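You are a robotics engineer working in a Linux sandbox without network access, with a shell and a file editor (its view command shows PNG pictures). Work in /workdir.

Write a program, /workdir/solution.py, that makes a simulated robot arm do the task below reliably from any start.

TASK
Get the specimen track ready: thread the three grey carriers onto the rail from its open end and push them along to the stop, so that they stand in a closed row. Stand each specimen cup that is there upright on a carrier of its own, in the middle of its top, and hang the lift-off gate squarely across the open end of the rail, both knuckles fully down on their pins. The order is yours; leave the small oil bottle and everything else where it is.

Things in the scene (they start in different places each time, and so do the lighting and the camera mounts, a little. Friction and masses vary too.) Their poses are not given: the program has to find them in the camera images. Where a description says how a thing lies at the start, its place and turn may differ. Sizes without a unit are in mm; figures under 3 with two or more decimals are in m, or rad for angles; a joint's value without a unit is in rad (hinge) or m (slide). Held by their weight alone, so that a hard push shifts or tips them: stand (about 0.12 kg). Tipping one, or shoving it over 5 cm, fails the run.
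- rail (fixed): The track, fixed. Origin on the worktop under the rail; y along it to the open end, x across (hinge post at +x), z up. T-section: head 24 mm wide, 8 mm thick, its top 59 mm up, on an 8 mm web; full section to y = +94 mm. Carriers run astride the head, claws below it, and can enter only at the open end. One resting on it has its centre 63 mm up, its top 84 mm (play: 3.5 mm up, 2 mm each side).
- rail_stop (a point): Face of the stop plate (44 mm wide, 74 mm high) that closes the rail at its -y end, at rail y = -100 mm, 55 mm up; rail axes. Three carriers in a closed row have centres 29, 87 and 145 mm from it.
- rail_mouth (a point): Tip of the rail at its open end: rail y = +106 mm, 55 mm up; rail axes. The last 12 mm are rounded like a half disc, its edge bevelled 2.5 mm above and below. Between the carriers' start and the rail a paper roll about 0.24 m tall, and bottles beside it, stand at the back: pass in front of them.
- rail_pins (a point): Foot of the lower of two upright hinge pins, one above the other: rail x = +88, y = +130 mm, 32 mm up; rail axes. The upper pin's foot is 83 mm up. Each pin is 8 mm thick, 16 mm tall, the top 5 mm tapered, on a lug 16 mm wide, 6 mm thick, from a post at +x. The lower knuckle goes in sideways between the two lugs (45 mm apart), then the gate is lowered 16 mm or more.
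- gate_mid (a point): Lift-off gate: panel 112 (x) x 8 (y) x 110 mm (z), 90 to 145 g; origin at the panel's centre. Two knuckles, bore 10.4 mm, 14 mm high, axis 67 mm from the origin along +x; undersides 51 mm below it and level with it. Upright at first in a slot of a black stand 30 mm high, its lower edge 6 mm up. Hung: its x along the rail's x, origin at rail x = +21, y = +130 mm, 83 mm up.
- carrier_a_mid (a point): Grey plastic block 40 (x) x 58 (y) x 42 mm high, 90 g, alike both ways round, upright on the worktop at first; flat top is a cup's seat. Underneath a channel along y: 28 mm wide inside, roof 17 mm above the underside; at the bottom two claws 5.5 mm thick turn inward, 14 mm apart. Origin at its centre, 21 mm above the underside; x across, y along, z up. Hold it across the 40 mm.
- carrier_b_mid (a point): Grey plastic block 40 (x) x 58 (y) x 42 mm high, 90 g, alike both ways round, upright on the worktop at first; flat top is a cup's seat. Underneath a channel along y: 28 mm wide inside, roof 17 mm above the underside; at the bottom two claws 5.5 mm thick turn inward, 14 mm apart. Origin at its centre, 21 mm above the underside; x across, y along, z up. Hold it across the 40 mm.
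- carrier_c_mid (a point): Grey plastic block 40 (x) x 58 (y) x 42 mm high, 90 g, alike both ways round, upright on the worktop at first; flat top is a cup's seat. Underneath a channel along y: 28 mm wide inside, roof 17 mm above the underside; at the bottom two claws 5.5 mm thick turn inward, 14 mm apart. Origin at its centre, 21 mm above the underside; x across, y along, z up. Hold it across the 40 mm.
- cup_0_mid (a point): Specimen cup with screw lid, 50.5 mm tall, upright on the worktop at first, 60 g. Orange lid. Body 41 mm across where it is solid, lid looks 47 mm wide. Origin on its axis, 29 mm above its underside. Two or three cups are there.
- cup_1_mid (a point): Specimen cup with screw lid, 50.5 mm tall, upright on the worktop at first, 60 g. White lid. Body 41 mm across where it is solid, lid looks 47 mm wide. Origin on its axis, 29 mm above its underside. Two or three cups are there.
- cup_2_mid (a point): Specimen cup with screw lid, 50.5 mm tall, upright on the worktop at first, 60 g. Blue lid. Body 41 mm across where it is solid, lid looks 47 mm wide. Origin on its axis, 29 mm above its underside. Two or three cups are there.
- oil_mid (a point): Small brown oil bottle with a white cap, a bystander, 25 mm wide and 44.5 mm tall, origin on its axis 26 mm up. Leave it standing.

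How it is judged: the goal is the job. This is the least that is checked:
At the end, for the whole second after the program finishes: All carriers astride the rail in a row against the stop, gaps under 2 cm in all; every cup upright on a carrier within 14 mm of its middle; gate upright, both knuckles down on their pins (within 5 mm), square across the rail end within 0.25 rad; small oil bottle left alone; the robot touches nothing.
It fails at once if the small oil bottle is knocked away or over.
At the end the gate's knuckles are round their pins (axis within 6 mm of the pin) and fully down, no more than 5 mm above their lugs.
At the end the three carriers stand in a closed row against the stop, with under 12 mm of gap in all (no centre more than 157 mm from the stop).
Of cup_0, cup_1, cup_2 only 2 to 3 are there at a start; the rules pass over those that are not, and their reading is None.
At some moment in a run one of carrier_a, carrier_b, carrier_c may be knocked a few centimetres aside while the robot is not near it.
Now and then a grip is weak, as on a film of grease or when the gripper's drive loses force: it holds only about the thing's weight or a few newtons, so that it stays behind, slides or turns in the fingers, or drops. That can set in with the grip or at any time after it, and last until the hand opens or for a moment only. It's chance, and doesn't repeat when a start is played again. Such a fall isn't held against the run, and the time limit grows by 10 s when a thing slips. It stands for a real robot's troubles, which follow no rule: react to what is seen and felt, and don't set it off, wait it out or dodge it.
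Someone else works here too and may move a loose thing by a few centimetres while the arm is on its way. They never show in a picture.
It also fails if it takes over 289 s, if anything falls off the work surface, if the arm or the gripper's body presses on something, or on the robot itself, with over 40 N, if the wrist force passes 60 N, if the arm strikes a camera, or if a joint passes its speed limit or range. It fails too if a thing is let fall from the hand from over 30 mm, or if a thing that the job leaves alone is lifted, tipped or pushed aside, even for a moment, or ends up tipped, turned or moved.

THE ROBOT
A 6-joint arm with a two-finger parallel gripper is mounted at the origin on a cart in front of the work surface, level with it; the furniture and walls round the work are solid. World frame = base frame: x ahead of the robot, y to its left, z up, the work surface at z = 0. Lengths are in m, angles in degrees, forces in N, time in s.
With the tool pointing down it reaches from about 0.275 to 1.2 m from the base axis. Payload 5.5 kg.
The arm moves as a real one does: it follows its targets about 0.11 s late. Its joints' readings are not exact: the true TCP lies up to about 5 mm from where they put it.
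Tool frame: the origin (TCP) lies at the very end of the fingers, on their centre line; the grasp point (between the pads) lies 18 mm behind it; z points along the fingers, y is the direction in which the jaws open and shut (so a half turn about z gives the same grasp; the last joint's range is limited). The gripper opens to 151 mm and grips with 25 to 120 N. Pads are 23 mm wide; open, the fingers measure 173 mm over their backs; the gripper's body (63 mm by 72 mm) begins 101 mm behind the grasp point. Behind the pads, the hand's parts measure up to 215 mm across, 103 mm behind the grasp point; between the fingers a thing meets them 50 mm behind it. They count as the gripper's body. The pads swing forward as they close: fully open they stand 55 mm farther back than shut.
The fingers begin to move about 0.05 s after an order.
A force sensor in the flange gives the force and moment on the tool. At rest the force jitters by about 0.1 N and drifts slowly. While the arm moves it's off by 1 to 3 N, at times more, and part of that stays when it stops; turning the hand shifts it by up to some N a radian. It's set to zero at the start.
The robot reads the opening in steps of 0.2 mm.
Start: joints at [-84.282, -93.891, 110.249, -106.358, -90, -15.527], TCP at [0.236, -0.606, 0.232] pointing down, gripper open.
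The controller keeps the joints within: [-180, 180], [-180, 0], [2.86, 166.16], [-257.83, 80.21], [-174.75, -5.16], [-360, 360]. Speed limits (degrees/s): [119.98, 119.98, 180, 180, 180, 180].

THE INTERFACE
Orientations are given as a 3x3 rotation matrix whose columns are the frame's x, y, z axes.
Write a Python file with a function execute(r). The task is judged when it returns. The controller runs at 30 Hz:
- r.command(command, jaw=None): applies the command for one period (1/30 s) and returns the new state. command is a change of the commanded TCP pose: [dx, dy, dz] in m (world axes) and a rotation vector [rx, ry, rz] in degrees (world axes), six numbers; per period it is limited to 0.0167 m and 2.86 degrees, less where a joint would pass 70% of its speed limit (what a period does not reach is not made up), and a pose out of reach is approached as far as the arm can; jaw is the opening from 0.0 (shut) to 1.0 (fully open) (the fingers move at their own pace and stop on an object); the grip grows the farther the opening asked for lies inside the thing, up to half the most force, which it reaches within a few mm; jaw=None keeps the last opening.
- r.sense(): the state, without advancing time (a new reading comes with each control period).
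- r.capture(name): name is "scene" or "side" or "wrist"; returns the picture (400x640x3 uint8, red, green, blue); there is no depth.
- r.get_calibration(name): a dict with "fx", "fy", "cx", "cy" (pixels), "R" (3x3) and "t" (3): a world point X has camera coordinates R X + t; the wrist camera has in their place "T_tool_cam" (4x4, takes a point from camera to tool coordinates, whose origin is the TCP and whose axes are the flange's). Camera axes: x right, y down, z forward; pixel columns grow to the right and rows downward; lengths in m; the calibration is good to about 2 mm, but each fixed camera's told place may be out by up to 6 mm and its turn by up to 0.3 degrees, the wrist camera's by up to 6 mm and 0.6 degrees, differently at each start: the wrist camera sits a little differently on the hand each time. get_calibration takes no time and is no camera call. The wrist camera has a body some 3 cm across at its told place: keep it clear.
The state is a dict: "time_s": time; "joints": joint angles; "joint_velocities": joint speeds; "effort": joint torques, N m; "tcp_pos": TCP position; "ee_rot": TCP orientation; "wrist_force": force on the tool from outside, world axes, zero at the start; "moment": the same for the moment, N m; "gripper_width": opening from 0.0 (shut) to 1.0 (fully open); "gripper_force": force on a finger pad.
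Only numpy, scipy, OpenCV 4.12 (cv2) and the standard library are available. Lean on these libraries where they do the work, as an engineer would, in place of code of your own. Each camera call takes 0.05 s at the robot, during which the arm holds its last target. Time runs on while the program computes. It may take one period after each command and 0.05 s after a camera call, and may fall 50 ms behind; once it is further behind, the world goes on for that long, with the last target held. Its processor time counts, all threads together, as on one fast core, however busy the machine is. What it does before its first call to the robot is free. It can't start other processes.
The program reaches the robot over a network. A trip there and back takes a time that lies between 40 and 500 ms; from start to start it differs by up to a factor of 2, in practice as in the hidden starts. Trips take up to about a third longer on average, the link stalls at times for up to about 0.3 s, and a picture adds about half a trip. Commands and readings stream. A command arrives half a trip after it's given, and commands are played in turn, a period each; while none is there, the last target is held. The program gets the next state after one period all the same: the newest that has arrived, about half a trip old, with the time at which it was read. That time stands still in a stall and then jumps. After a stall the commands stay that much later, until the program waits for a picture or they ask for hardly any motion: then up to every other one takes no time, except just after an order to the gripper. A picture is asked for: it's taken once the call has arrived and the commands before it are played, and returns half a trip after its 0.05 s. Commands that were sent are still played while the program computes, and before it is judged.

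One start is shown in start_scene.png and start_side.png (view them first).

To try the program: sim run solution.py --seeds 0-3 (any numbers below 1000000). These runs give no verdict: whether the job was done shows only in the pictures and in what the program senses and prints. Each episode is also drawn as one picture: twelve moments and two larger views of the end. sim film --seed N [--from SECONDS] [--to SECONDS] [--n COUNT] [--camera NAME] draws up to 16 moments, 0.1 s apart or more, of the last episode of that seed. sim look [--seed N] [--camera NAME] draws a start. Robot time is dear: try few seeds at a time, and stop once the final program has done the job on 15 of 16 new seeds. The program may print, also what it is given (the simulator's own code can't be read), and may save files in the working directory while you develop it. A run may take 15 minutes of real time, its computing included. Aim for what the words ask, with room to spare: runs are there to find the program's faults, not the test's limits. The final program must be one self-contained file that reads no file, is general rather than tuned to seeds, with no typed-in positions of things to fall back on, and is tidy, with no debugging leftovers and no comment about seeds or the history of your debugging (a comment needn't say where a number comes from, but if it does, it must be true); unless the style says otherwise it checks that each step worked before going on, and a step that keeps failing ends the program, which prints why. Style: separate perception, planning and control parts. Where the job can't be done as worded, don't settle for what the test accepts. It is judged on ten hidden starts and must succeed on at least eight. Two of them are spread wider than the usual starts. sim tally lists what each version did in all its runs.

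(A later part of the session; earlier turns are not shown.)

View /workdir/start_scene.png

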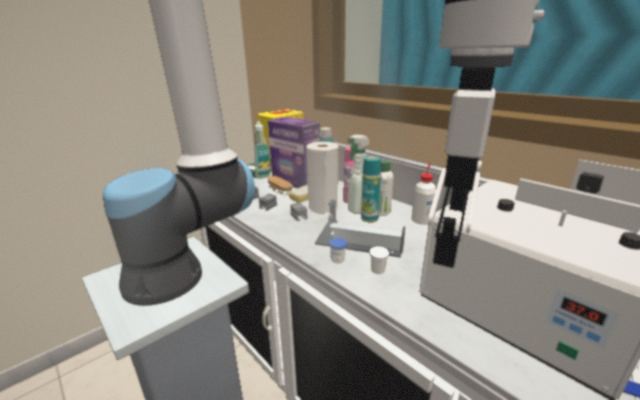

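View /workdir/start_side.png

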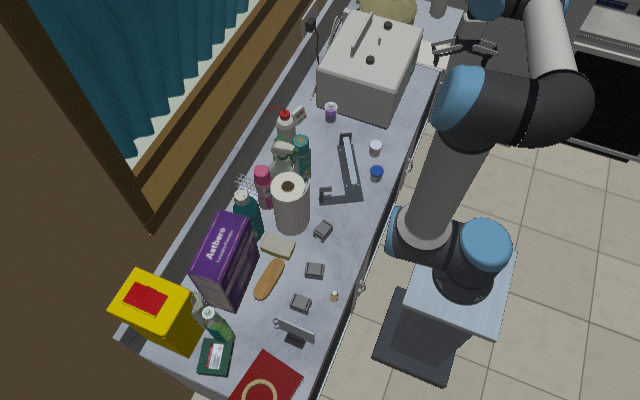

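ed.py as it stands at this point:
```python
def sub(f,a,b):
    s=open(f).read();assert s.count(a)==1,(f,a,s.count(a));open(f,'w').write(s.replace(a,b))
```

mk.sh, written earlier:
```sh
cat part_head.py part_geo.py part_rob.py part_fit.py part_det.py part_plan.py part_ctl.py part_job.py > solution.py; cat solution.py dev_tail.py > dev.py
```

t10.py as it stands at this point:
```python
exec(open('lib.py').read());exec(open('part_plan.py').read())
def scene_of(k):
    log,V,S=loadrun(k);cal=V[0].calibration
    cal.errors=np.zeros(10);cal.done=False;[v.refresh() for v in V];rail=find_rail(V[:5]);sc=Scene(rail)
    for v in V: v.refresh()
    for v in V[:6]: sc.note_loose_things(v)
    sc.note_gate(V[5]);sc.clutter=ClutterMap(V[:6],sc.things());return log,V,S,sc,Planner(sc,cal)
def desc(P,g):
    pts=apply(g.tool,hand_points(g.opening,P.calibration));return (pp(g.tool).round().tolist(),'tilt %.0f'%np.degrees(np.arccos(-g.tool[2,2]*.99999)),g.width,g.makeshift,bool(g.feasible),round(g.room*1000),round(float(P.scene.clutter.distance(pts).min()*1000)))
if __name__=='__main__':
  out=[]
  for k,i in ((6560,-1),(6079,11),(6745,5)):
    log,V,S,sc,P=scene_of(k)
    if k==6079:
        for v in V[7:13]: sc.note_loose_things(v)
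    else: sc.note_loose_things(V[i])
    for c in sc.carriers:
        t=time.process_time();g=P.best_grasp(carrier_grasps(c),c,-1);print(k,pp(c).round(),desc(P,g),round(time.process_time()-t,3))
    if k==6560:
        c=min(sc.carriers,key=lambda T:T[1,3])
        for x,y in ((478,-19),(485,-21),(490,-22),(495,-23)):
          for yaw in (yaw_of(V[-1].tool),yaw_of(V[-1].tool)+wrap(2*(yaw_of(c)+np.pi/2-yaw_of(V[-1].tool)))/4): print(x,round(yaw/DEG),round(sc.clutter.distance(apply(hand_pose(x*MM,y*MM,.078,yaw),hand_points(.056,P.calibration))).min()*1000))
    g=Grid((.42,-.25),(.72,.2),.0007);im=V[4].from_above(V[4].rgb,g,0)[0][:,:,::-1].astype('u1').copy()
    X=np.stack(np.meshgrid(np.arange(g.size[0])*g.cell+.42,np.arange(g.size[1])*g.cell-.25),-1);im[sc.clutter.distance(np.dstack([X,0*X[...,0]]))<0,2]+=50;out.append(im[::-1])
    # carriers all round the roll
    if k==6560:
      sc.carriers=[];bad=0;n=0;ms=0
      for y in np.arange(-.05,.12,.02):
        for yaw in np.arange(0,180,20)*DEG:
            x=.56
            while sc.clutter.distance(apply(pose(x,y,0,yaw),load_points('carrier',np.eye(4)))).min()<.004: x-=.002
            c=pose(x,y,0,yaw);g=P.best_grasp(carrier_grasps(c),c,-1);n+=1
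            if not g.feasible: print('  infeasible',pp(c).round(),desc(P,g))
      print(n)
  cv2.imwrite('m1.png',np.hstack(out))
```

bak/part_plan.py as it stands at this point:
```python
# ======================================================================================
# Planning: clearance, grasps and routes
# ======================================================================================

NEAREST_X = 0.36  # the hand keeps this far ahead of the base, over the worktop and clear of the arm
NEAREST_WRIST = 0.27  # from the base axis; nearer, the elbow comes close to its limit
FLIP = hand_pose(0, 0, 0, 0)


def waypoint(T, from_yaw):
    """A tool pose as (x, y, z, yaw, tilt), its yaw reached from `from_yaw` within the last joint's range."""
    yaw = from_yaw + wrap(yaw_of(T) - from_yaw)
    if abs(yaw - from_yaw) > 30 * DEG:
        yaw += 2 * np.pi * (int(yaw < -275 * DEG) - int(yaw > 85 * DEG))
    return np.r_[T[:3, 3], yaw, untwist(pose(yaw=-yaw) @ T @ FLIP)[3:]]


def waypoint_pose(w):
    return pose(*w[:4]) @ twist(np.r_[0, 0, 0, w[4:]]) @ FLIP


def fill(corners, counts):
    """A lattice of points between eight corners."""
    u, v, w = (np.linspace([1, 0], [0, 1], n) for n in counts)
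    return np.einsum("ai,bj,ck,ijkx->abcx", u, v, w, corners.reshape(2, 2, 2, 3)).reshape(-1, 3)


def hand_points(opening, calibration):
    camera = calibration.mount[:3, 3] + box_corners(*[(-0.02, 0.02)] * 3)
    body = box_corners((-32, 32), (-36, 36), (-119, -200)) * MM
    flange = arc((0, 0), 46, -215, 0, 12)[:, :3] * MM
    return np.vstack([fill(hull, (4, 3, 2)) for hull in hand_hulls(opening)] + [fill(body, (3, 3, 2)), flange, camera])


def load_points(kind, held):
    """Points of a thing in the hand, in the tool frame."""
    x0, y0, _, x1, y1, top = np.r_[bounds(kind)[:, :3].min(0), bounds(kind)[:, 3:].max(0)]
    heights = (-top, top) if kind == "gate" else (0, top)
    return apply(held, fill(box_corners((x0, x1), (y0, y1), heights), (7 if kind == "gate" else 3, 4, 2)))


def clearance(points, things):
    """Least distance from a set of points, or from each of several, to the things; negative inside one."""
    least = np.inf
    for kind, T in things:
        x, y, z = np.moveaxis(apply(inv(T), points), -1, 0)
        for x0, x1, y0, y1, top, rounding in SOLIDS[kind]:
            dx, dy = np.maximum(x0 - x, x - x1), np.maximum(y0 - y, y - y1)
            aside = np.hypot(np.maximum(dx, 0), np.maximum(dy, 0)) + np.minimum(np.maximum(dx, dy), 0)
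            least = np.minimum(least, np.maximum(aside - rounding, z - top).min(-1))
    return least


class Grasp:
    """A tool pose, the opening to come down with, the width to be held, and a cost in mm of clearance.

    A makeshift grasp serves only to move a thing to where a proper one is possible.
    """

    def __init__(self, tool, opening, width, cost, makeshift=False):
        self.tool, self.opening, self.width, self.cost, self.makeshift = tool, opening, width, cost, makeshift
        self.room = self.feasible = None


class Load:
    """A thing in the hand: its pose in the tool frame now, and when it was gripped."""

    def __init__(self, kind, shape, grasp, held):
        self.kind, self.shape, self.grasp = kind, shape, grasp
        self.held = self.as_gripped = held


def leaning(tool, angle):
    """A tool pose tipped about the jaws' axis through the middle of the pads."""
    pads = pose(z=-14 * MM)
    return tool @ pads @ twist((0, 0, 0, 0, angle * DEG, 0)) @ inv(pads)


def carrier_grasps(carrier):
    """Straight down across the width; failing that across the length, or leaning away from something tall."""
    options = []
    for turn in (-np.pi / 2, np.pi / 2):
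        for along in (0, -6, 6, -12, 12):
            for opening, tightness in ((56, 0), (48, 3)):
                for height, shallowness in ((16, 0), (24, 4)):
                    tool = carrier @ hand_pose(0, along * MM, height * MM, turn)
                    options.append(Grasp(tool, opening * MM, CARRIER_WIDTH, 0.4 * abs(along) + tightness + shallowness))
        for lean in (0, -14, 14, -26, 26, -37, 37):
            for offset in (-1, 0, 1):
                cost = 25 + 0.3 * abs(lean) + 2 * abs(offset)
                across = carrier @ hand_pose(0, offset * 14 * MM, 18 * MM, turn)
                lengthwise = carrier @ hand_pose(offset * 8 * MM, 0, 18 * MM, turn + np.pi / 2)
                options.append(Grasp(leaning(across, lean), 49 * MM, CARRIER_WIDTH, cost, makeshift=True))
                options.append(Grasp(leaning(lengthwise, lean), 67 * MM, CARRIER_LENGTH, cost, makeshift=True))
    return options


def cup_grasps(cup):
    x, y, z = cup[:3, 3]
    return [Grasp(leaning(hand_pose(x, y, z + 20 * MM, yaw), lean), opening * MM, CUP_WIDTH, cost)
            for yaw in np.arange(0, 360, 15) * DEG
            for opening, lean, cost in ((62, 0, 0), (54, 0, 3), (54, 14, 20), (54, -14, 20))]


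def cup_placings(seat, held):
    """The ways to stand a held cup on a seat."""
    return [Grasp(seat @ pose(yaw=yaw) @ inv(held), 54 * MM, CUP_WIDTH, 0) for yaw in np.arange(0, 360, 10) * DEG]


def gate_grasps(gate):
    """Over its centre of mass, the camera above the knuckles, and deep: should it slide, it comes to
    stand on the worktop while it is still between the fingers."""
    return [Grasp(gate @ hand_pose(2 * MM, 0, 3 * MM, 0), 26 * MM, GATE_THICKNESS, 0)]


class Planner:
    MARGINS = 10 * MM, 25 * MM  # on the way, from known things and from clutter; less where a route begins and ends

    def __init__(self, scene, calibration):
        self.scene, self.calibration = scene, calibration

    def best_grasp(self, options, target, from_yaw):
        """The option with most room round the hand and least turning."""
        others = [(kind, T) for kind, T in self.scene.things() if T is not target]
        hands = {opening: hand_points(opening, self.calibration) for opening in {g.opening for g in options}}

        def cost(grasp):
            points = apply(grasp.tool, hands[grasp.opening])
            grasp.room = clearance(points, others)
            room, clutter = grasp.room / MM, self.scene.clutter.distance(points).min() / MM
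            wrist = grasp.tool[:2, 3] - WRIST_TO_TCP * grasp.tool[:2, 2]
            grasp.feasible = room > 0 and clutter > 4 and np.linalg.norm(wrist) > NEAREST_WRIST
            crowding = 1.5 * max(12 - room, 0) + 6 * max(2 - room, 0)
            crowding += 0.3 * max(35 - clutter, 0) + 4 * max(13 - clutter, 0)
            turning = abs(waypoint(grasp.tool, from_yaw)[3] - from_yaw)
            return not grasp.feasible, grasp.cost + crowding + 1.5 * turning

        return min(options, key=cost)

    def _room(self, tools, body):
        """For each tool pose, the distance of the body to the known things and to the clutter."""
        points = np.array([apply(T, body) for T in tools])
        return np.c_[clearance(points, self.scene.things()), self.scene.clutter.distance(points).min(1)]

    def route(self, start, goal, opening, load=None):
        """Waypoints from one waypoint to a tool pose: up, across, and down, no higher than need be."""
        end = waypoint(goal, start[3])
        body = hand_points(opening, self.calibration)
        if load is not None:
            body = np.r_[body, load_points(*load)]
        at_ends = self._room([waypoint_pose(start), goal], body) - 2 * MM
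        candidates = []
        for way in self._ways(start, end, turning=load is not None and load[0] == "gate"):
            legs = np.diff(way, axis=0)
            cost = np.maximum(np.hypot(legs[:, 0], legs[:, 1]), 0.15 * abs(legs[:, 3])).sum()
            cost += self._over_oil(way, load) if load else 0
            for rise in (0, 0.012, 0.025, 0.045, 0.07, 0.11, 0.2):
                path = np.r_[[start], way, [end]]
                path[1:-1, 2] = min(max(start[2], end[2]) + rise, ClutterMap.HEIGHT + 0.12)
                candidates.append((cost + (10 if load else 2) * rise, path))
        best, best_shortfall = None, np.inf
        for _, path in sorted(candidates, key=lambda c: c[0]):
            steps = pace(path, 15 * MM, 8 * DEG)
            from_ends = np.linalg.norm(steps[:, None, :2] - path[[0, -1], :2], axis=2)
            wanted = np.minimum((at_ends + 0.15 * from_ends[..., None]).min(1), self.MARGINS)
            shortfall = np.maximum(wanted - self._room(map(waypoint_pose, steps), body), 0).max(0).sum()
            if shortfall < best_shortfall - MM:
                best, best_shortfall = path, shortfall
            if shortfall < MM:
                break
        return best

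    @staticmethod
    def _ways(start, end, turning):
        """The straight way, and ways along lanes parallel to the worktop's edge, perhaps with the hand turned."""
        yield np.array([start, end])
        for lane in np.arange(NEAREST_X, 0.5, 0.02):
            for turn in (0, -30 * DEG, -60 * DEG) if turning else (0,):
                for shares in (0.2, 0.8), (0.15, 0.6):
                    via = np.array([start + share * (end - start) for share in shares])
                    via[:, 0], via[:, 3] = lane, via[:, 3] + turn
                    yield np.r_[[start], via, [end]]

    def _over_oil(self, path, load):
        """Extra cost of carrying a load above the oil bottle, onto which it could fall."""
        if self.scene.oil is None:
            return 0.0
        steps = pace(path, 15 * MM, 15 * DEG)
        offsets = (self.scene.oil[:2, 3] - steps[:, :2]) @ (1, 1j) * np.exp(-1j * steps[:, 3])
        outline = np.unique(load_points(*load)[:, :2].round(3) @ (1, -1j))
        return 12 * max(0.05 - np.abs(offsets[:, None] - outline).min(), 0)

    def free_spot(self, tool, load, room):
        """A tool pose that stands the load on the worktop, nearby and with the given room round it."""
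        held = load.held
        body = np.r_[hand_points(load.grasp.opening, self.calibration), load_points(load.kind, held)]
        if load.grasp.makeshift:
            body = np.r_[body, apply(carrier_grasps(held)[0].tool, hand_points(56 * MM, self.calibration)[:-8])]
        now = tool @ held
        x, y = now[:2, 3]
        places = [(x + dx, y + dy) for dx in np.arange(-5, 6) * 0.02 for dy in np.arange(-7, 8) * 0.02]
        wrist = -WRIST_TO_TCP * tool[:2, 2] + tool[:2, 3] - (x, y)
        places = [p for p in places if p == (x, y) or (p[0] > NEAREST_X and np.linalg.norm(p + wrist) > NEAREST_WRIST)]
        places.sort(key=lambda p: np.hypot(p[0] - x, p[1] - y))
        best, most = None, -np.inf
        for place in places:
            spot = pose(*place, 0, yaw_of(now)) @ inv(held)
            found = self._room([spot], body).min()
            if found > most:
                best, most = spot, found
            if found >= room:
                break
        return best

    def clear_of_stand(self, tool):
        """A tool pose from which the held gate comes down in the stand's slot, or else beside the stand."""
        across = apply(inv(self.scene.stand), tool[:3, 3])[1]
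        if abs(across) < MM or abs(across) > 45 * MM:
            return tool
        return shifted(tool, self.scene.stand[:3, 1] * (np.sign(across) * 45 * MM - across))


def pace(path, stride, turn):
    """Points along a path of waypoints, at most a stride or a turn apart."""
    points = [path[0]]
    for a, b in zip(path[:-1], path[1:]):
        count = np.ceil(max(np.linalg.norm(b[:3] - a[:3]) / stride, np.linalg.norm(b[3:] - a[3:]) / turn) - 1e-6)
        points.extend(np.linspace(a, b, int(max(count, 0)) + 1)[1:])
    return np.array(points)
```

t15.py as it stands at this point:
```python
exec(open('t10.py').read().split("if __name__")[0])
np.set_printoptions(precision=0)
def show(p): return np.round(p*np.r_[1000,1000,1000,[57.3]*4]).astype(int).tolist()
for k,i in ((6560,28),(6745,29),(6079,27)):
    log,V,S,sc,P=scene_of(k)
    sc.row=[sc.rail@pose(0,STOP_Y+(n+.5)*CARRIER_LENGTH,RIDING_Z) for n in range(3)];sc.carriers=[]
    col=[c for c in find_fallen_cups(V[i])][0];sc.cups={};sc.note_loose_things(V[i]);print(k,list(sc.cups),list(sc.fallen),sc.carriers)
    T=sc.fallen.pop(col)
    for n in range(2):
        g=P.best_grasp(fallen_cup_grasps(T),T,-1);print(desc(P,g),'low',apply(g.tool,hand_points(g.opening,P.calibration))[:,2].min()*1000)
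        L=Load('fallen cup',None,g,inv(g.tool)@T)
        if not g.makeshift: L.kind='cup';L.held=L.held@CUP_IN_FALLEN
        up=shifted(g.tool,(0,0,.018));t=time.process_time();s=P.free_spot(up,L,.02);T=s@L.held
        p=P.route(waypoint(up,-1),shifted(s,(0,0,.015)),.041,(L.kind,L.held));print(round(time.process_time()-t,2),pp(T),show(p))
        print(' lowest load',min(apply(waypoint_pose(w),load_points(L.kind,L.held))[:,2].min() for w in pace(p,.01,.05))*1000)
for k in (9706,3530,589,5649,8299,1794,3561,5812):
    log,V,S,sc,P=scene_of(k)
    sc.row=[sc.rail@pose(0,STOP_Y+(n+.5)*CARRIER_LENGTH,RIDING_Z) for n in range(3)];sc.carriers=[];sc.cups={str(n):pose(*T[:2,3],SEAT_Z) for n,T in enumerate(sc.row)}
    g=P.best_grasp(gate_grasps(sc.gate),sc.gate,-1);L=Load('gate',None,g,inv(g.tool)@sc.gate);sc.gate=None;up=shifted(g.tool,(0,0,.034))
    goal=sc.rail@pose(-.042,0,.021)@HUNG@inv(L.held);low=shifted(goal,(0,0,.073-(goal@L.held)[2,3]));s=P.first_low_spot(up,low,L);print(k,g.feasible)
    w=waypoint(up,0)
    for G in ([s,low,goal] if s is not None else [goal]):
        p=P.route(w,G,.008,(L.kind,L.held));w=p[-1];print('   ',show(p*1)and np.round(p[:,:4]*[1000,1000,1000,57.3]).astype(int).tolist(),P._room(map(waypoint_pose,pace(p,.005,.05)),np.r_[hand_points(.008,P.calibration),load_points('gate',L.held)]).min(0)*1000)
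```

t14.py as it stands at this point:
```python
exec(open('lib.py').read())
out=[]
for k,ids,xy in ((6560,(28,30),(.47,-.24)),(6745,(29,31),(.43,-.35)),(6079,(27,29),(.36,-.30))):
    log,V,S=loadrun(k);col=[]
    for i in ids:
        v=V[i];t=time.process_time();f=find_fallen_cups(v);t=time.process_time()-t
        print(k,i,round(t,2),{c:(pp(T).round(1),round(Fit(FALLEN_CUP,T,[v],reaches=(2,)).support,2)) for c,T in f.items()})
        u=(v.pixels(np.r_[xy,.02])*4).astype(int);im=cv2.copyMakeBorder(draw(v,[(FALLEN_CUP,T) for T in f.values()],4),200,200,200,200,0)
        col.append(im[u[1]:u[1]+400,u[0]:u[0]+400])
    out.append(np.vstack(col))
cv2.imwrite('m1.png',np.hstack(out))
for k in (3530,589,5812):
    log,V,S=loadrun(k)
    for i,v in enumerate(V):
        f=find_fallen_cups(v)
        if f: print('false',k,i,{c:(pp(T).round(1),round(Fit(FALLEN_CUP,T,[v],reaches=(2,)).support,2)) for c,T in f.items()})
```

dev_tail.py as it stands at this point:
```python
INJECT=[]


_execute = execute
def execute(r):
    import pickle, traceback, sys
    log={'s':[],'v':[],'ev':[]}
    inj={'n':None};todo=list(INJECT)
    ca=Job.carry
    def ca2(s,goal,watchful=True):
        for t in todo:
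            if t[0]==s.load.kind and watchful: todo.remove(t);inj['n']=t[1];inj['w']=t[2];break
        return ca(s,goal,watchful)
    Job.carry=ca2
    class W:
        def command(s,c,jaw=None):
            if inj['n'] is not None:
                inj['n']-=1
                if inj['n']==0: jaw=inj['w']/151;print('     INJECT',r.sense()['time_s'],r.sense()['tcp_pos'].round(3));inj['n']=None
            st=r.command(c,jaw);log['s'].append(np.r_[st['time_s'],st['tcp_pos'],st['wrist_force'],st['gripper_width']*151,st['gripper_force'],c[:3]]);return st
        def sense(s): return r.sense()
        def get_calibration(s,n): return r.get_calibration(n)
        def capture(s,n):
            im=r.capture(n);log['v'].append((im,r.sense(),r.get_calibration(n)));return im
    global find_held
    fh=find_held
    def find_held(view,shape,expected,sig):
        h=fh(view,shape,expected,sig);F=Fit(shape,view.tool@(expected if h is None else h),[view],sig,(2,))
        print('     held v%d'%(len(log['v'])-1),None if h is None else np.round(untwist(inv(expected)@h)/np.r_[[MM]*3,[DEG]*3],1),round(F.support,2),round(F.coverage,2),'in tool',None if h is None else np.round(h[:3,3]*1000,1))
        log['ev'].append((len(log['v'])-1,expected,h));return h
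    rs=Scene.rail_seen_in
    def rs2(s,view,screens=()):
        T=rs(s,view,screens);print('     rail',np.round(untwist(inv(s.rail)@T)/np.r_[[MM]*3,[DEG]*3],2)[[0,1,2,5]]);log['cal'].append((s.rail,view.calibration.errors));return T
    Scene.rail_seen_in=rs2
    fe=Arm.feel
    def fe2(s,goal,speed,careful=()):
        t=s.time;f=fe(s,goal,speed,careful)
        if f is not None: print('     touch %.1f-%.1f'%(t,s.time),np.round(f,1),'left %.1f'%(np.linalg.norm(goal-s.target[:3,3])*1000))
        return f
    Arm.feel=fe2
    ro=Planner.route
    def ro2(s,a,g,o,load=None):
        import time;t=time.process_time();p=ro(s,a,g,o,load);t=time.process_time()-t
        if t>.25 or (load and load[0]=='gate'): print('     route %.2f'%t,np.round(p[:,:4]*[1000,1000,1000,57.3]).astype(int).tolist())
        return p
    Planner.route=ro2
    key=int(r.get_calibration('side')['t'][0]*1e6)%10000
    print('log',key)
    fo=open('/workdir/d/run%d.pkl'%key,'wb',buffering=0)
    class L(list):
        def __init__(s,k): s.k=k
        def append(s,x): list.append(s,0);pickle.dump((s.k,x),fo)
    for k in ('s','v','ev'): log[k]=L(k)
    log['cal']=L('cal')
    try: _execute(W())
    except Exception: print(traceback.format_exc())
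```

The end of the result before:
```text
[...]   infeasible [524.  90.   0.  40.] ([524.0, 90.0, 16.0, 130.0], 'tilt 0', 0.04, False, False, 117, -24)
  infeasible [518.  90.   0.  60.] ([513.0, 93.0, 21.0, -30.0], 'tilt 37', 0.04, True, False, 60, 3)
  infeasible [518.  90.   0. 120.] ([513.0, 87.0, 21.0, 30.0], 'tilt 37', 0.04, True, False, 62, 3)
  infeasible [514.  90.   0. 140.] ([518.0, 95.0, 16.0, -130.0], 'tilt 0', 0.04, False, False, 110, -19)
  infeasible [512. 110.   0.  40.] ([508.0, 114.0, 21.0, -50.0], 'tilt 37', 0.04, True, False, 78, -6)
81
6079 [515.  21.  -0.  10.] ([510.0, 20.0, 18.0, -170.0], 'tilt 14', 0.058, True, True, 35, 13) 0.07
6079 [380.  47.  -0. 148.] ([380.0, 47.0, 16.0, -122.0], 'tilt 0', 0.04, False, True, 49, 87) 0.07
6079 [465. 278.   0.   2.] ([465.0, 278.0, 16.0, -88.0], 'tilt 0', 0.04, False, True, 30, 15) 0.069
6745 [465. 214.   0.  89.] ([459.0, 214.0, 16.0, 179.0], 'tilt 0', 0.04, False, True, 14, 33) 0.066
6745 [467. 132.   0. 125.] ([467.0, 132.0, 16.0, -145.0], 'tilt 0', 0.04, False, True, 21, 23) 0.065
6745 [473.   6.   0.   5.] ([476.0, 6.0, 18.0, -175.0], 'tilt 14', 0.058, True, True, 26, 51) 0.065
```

```bash
cd /workdir && python3 - <<'E'
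from ed import sub
P='part_plan.py'
sub(P,'''        """The straight way, and ways along lanes parallel to the worktop's edge, perhaps with the hand turned."""''','''        """The straight way, and ways along lanes parallel to the worktop's edge, perhaps with the load edge-on."""''')
sub(P,'''            for turn in (0, -30 * DEG, -60 * DEG) if turning else (0,):
                for shares in (0.2, 0.8), (0.15, 0.6):
                    via = np.array([start + share * (end - start) for share in shares])
                    via[:, 0], via[:, 3] = lane, via[:, 3] + turn
                    yield np.r_[[start], via, [end]]
''','''            for shares in (0.2, 0.8), (0.15, 0.6):
                via = np.array([start + share * (end - start) for share in shares])
                via[:, 0] = lane
                yield np.r_[[start], via, [end]]
                for yaw in (-50 * DEG, -85 * DEG) if turning else ():
                    via[:, 3] = yaw
                    yield np.r_[[start], via, [end]]
''')
sub(P,'''        for way in self._ways(start, end, turning=load is not None and load[0] == "gate"):''','''        kind = load[0] if load else None
        climbing = {None: 2, "gate": 25}.get(kind, 10)  # the cost of height, from which a load may fall
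        for way in self._ways(start, end, turning=kind == "gate"):''')
sub(P,'(10 if load else 2) * rise','climbing * rise')
E
sed -i 's/^for k,i in ((6560,28),(6745,29),(6079,27)):/for k,i in ():/; s/^for k in (9706,3530,589,5649,8299,1794,3561,5812):/for k in (9706,3530,589,5649,8299,1794,3561,5812,2524,8639,9252,5820):/' t15.py
python3 - <<'E'
s=open('/workdir/t15.py').read()
s=s.replace("for G in ([s,low,goal] if s is not None else [goal]):","for G in ([s,low] if s is not None else [goal]):\n        t=time.process_time()").replace("print('   ',show","t=time.process_time()-t\n        if G is not s: print('   ',round(t,2),pp(sc.oil)[:2],min(clearance(apply(waypoint_pose(q),load_points('gate',L.held)),[('oil',sc.oil)]) for q in pace(p,.005,.05)).round(3),show")
open('/workdir/t15.py','w').write(s)
E
python3 t15.py
```

```text
9706 True
    0.23 [352. 141.] 0.03 [[463, 363, 76, -7], [463, 363, 88, -7], [440, 264, 88, -50], [440, -34, 88, -50], [482, -133, 88, 24], [482, -133, 76, 24]] [ 9. 14.]
3530 True
    0.52 [370. 185.] 0.042 [[417, 321, 76, 5], [417, 321, 101, 5], [440, 222, 101, -85], [440, -75, 101, -85], [415, -174, 101, 37], [415, -174, 76, 37]] [ 9. 13.]
589 True
    0.58 [362. 147.] 0.03 [[430, 345, 76, 13], [430, 345, 101, 13], [420, 267, 101, -85], [420, 32, 101, -85], [454, -176, 101, 35], [454, -176, 76, 35]] [ 9. 28.]
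5649 True
    0.55 [372. 132.] 0.04 [[404, 293, 76, -11], [404, 293, 101, -11], [440, 189, 101, -85], [440, -122, 101, -85], [402, -226, 101, 37], [402, -226, 76, 37]] [ 9. 22.]
8299 True
    0.35 [351. 193.] 0.041 [[456, 364, 76, -7], [456, 364, 88, -7], [420, 255, 88, -85], [420, -71, 88, -85], [452, -179, 88, 39], [452, -179, 76, 39]] [9. 5.]
1794 True
    0.59 [353. 107.] 0.039 [[441, 356, 76, 4], [441, 356, 101, 4], [420, 253, 101, -85], [420, -57, 101, -85], [442, -160, 101, 37], [442, -160, 76, 37]] [ 9. 18.]
3561 True
    0.34 [360. 174.] 0.052 [[437, 308, 76, 13], [437, 308, 88, 13], [440, 206, 88, -85], [440, -99, 88, -85], [436, -200, 88, 33], [436, -200, 76, 33]] [9. 8.]
5812 True
    1.0 [367. 256.] 0.012 [[473, 347, 76, 16], [473, 347, 121, 16], [400, 275, 121, 18], [400, 60, 121, 21], [480, -132, 121, 24], [480, -132, 76, 24]] [ 9. 24.]
2524 True
    0.24 [356.  97.] 0.04 [[403, 354, 76, -21], [403, 354, 88, -21], [440, 282, 88, -85], [440, 65, 88, -85], [440, -127, 88, 28], [440, -127, 76, 28]] [ 9. 24.]
8639 True
    0.28 [403. 105.] 0.029 [[459, 347, 76, -15], [459, 347, 88, -15], [460, 250, 88, -85], [460, -43, 88, -85], [487, -140, 88, 24], [487, -140, 76, 24]] [ 9. 12.]
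9252 True
    0.42 [338. 124.] 0.034 [[363, 348, 76, -16], [363, 348, 88, -16], [400, 246, 88, -85], [400, -61, 88, -85], [372, -163, 88, 33], [372, -163, 76, 33]] [ 9. 54.]
5820 True
    0.2 [359. 123.] 0.023 [[470, 144, 76, -8], [470, 144, 88, -8], [440, 99, 88, -50], [440, -35, 88, -50], [466, -154, 88, 29], [466, -154, 76, 29]] [9. 5.]
```

```bash
cd /workdir && cat >> t15.py <<'E'
    if p[1,2]>.095:
      for z in (.076,.088):
        q=p.copy();q[1:-1,2]=z;st=pace(q,.01,.08);pts=np.array([apply(waypoint_pose(w),np.r_[hand_points(.008,P.calibration),load_points('gate',L.held)]) for w in st])
        print('        ',z,[(kd,round(clearance(pts,[(kd,T)]).min()*1000),int(clearance(pts,[(kd,T)]).argmin())) for kd,T in sc.things() if clearance(pts,[(kd,T)]).min()<.0105],len(st),round(sc.clutter.distance(pts).min()*1000))
E
python3 t15.py | grep -B2 -A1 "0.076 \["
```

```text
3530 True
    0.56 [370. 185.] 0.042 [[417, 321, 76, 5], [417, 321, 101, 5], [440, 222, 101, -85], [440, -75, 101, -85], [415, -174, 101, 37], [415, -174, 76, 37]] [ 9. 13.]
         0.076 [('rail', 9, 57)] 78 5
         0.088 [('rail', 9, 81)] 82 13
589 True
    0.6 [362. 147.] 0.03 [[430, 345, 76, 13], [430, 345, 101, 13], [420, 267, 101, -85], [420, 32, 101, -85], [454, -176, 101, 35], [454, -176, 76, 35]] [ 9. 28.]
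         0.076 [('rail', 9, 71)] 74 8
         0.088 [('rail', 9, 77)] 78 20
5649 True
    0.56 [372. 132.] 0.04 [[404, 293, 76, -11], [404, 293, 101, -11], [440, 189, 101, -85], [440, -122, 101, -85], [402, -226, 101, 37], [402, -226, 76, 37]] [ 9. 22.]
         0.076 [('rail', 9, 55)] 77 12
         0.088 [('rail', 9, 80)] 81 20
--
1794 True
    0.62 [353. 107.] 0.039 [[441, 356, 76, 4], [441, 356, 101, 4], [420, 253, 101, -85], [420, -57, 101, -85], [442, -160, 101, 37], [442, -160, 76, 37]] [ 9. 18.]
         0.076 [('rail', 9, 53)] 79 10
         0.088 [('rail', 9, 82)] 83 18
--
5812 True
    0.98 [367. 256.] 0.012 [[473, 347, 76, 16], [473, 347, 121, 16], [400, 275, 121, 18], [400, 60, 121, 21], [480, -132, 121, 24], [480, -132, 76, 24]] [ 9. 24.]
         0.076 [('rail', 9, 51), ('oil', -13, 11)] 55 14
         0.088 [('rail', 9, 58), ('oil', -13, 13)] 59 24
```

```bash
cd /workdir && python3 - <<'E'
from ed import sub
P='part_plan.py'
sub(P,'''    MARGINS = 10 * MM, 25 * MM  # on the way, from known things and from clutter; less where a route begins and ends

''','')
sub(P,'''        """Waypoints from one waypoint to a tool pose: up, across, and down, no higher than need be."""''','''        """Waypoints from one waypoint to a tool pose: up, across, and down, no higher than need be.

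        On the way there is a margin to known things and one to clutter, both less near the ends.
        """''')
sub(P,'''        climbing = ''','''        margins = np.array([10, 18 if kind == "gate" else 25]) * MM  # the gate is carried slowly
        climbing = ''')
sub(P,'self.MARGINS','margins')
# injection: loosen for a while, then squeeze again
s=open('dev_tail.py').read()
s=s.replace("""                if inj['n']==0: jaw=inj['w']/151;print('     INJECT',r.sense()['time_s'],r.sense()['tcp_pos'].round(3));inj['n']=None
""","""                if inj['n']==0: jaw=inj['w']/151;print('     INJECT',r.sense()['time_s'],r.sense()['tcp_pos'].round(3))
                if inj['n']==-14: jaw=max(inj['w']-8.5,0)/151 if jaw is None else jaw;inj['n']=None
""")
s=s.replace("""            if t[0]==s.load.kind and watchful: todo.remove(t);inj['n']=t[1];inj['w']=t[2];break""","""            if (t[0]==s.load.kind or s.load.shape is LIDS.get(t[0])) and watchful: todo.remove(t);inj['n']=t[1];inj['w']=t[2];break""")
s=s.replace("    print('log',key)\n","    print('log',key,[np.round(-np.array(r.get_calibration(n)['R']).T@r.get_calibration(n)['t'],2) for n in ('scene','side')])\n")
open('dev_tail.py','w').write(s)
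E
python3 t15.py | grep -v True | cut -c1-170; sh mk.sh; cp d/run6560.pkl d/run1.pkl; cp d/run6745.pkl d/run2.pkl; cp d/run6079.pkl d/run3.pkl
sed -i "s/^INJECT=.*/INJECT=[('white',25,41.5),('gate',95,8.4)]/" dev.py; sim run dev.py --seeds 41 2>&1 | grep -v "rail \[" | cut -c1-220
```

```text
    0.23 [352. 141.] 0.03 [[463, 363, 76, -7], [463, 363, 88, -7], [440, 288, 88, -50], [440, 65, 88, -50], [482, -133, 88, 24], [482, -133, 76, 24]] [ 9. 14.]
    0.29 [370. 185.] 0.042 [[417, 321, 76, 5], [417, 321, 88, 5], [440, 222, 88, -85], [440, -75, 88, -85], [415, -174, 88, 37], [415, -174, 76, 37]] [ 9. 13.]
    0.35 [362. 147.] 0.03 [[430, 345, 76, 13], [430, 345, 88, 13], [420, 267, 88, -85], [420, 32, 88, -85], [454, -176, 88, 35], [454, -176, 76, 35]] [ 9. 20.]
    0.3 [372. 132.] 0.04 [[404, 293, 76, -11], [404, 293, 88, -11], [440, 189, 88, -85], [440, -122, 88, -85], [402, -226, 88, 37], [402, -226, 76, 37]] [ 9. 20.]
    0.26 [351. 193.] 0.031 [[456, 364, 76, -7], [456, 364, 88, -7], [440, 255, 88, -50], [440, -71, 88, -50], [452, -179, 88, 39], [452, -179, 76, 39]] [9. 5.]
    0.37 [353. 107.] 0.039 [[441, 356, 76, 4], [441, 356, 88, 4], [420, 253, 88, -85], [420, -57, 88, -85], [442, -160, 88, 37], [442, -160, 76, 37]] [ 9. 18.]
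    0.3 [360. 174.] 0.008 [[437, 308, 76, 13], [437, 308, 88, 13], [440, 206, 88, 17], [440, -99, 88, 29], [436, -200, 88, 33], [436, -200, 76, 33]] [8. 8.]
    0.96 [367. 256.] 0.012 [[473, 347, 76, 16], [473, 347, 121, 16], [400, 251, 121, 18], [400, -36, 121, 23], [480, -132, 121, 24], [480, -132, 76, 24]] [ 9. 23.]
         0.076 [('rail', 9, 55), ('oil', -13, 12)] 56 14
         0.088 [('rail', 9, 59), ('oil', -13, 14)] 60 24
    0.08 [356.  97.] 0.04 [[403, 354, 76, -21], [403, 354, 76, -21], [440, 282, 76, -85], [440, 65, 76, -85], [440, -127, 76, 28], [440, -127, 76, 28]] [ 9. 21.]
    0.27 [403. 105.] 0.029 [[459, 347, 76, -15], [459, 347, 88, -15], [460, 250, 88, -85], [460, -43, 88, -85], [487, -140, 88, 24], [487, -140, 76, 24]] [ 9. 12.]
    0.41 [338. 124.] 0.034 [[363, 348, 76, -16], [363, 348, 88, -16], [400, 246, 88, -85], [400, -61, 88, -85], [372, -163, 88, 33], [372, -163, 76, 33]] [ 9. 54.]
    0.15 [359. 123.] 0.04 [[470, 144, 76, -8], [470, 144, 88, -8], [460, 99, 88, -50], [460, -35, 88, -50], [466, -154, 88, 29], [466, -154, 76, 29]] [9. 5.]
seed 41: ran (255.22 s, 7.39 s of it while the program computed)
  peaks (forces smoothed over 0.04 s; joint_speed as a share of its limit): {'wrist_N': 28.13, 'joint_speed': 0.55}; upsets: ['carrier_a was moved 15 mm at 12.0 s']
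  printed:
    log 3530 [array([-0.17, -0.8 ,  0.54]), array([0.23, 0.7 , 1.38])]
      13.3 s  found 3 carriers and the cups: blue, orange, white
         held v7 [ 0.6  0.5 -0.3  0.1  0.   0.1] 1.0 0.85 in tool [-0.2 -0.1 16.8]
         held v8 [ 0.5  0.3 -0.1 -0.1 -0.   0.1] 1.0 0.85 in tool [ 0.1 -0.  16.5]
         touch 26.2-32.3 [-5.   5.8  1.9] left 2.5
      34.9 s  carrier 1 is on the rail, gaps 0.1 mm
         held v11 [ 0.6  0.4 -0.4  0.1 -0.   0.1] 1.0 0.85 in tool [-0.1 -0.1 16.9]
         held v12 [ 0.5  0.2 -3.1  0.3  0.   0.1] 1.0 0.87 in tool [ 0.1 -0.  19.5]
      45.4 s  mount_carrier: the carrier slips in the fingers
         touch 46.0-55.3 [-1.5  0.8  6.9] left 2.4
         held v15 [ 0.4 -0.2 -0.5  0.1  0.  -0. ] 1.0 0.85 in tool [-0.3 -0.  17. ]
         held v16 [ 0.4 -0.3 -0.3 -0.1  0.   0. ] 1.0 0.85 in tool [-0.1 -0.  16.8]
         touch 65.9-71.2 [-4.   5.6  2.2] left 2.7
      73.5 s  carrier 2 is on the rail, gaps 0.3 mm
         held v19 [ 0.2  0.6 -0.2  0.  -0.   0. ] 1.0 0.85 in tool [-0.1 -0.2 16.7]
         held v20 [ 0.1  0.4  0.  -0.1 -0.   0.1] 1.0 0.85 in tool [ 0.1 -0.1 16.4]
         touch 86.1-90.5 [-5.1  6.7  2.6] left 2.6
      92.9 s  carrier 3 is on the rail, gaps 0.3 mm
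         touch 104.0-106.8 [-1.2  1.7  7.4] left 6.1
     108.0 s  seat_cup: the cup slips as it is lifted
         held v25 [ 0.3 -1.1 -0.4  0.   0.  -0. ] 0.96 0.54 in tool [ 7.8 -0.  20.1]
         held v26 [ 0.2 -1.4 -0.7  0.   0.   0. ] 0.96 0.54 in tool [ 7.5 -0.  20.3]
         touch 122.5-124.5 [-1.2  1.   6.3] left 3.5
     129.6 s  the blue cup stands 2.0 mm from its carrier's middle
         held v29 [-0.8  0.9 -2.2 -0.  -0.   0. ] 1.0 0.52 in tool [-1.7  0.2 22.7]
         held v30 [-0.7  0.9 -2.1 -0.  -0.   0. ] 1.0 0.52 in tool [-1.7  0.2 22.6]
         touch 140.9-143.2 [-0.9  1.1  6.9] left 2.1
     145.5 s  the orange cup stands 2.0 mm from its carrier's middle
         held v33 [ 0.6 -0.9 -0.7  0.   0.  -0. ] 1.0 0.52 in tool [-0.6 -0.  21.2]
         INJECT 157.2583 [ 0.376 -0.436  0.102]
     158.1 s  seat_cup: the cup has left the hand
         touch 172.8-176.2 [-1.6  0.1  6.5] left 2.2
     178.1 s  put a fallen cup down in the open
         touch 190.7-193.6 [-0.7 -1.   8.7] left 4.5
     195.4 s  put a cup down in the open
         held v41 [ 0.3  0.6 -1.3 -0.  -0.  -0. ] 1.0 0.52 in tool [-0.9  0.1 21.8]
         held v42 [ 0.5  0.4 -0.9 -0.  -0.   0. ] 1.0 0.52 in tool [-0.8 -0.1 21.4]
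         touch 207.3-209.7 [-1.1  0.9  5.8] left 3.3
     212.4 s  the white cup stands 1.0 mm from its carrier's middle
         held v45 [-0.   0.2 -0.8 -0.1  0.1  0.1] 0.97 0.68 in tool [-2.4 -0.   4.2]
         route 0.09 [[417, 365, 98, 5], [417, 365, 110, 5], [417, 311, 110, 5], [417, 311, 77, 5]]
         route 0.30 [[417, 311, 77, 5], [417, 311, 89, 5], [440, 214, 89, -85], [440, -77, 89, -85], [415, -174, 89, 37], [415, -174, 77, 37]]
         INJECT 225.275 [0.439 0.224 0.089]
         held v46 None 0.12 0.69 in tool None
     228.3 s  the gate slips in the fingers
         touch 228.5-228.9 [-0.7  1.3 11.5] left 31.7
         held v47 None 0.08 0.73 in tool None
         held v47 None 0.17 0.75 in tool None
         held v48 None 0.2 0.69 in tool None
         route 0.02 [[441, 142, 58, -85], [441, 142, 76, -85], [441, 142, 76, -85], [441, 142, 76, -85]]
         route 0.10 [[441, 142, 76, -85], [441, 142, 76, -85], [400, 79, 76, -61], [400, -110, 76, 13], [415, -173, 76, 37], [415, -173, 76, 37]]
         route 0.02 [[415, -173, 76, 37], [415, -173, 107, 37], [415, -173, 107, 37], [415, -173, 107, 37]]
         held v49 None 0.19 0.69 in tool None
         held v50 None 0.25 0.69 in tool None
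     253.9 s  the knuckles are 2.6 mm from their seats, the gate 0.9 degrees off square
    Stopped: the gate does not hang as it should
seed 41 drawn, picture: /workdir/pics/film_42_41.png
1 run
```

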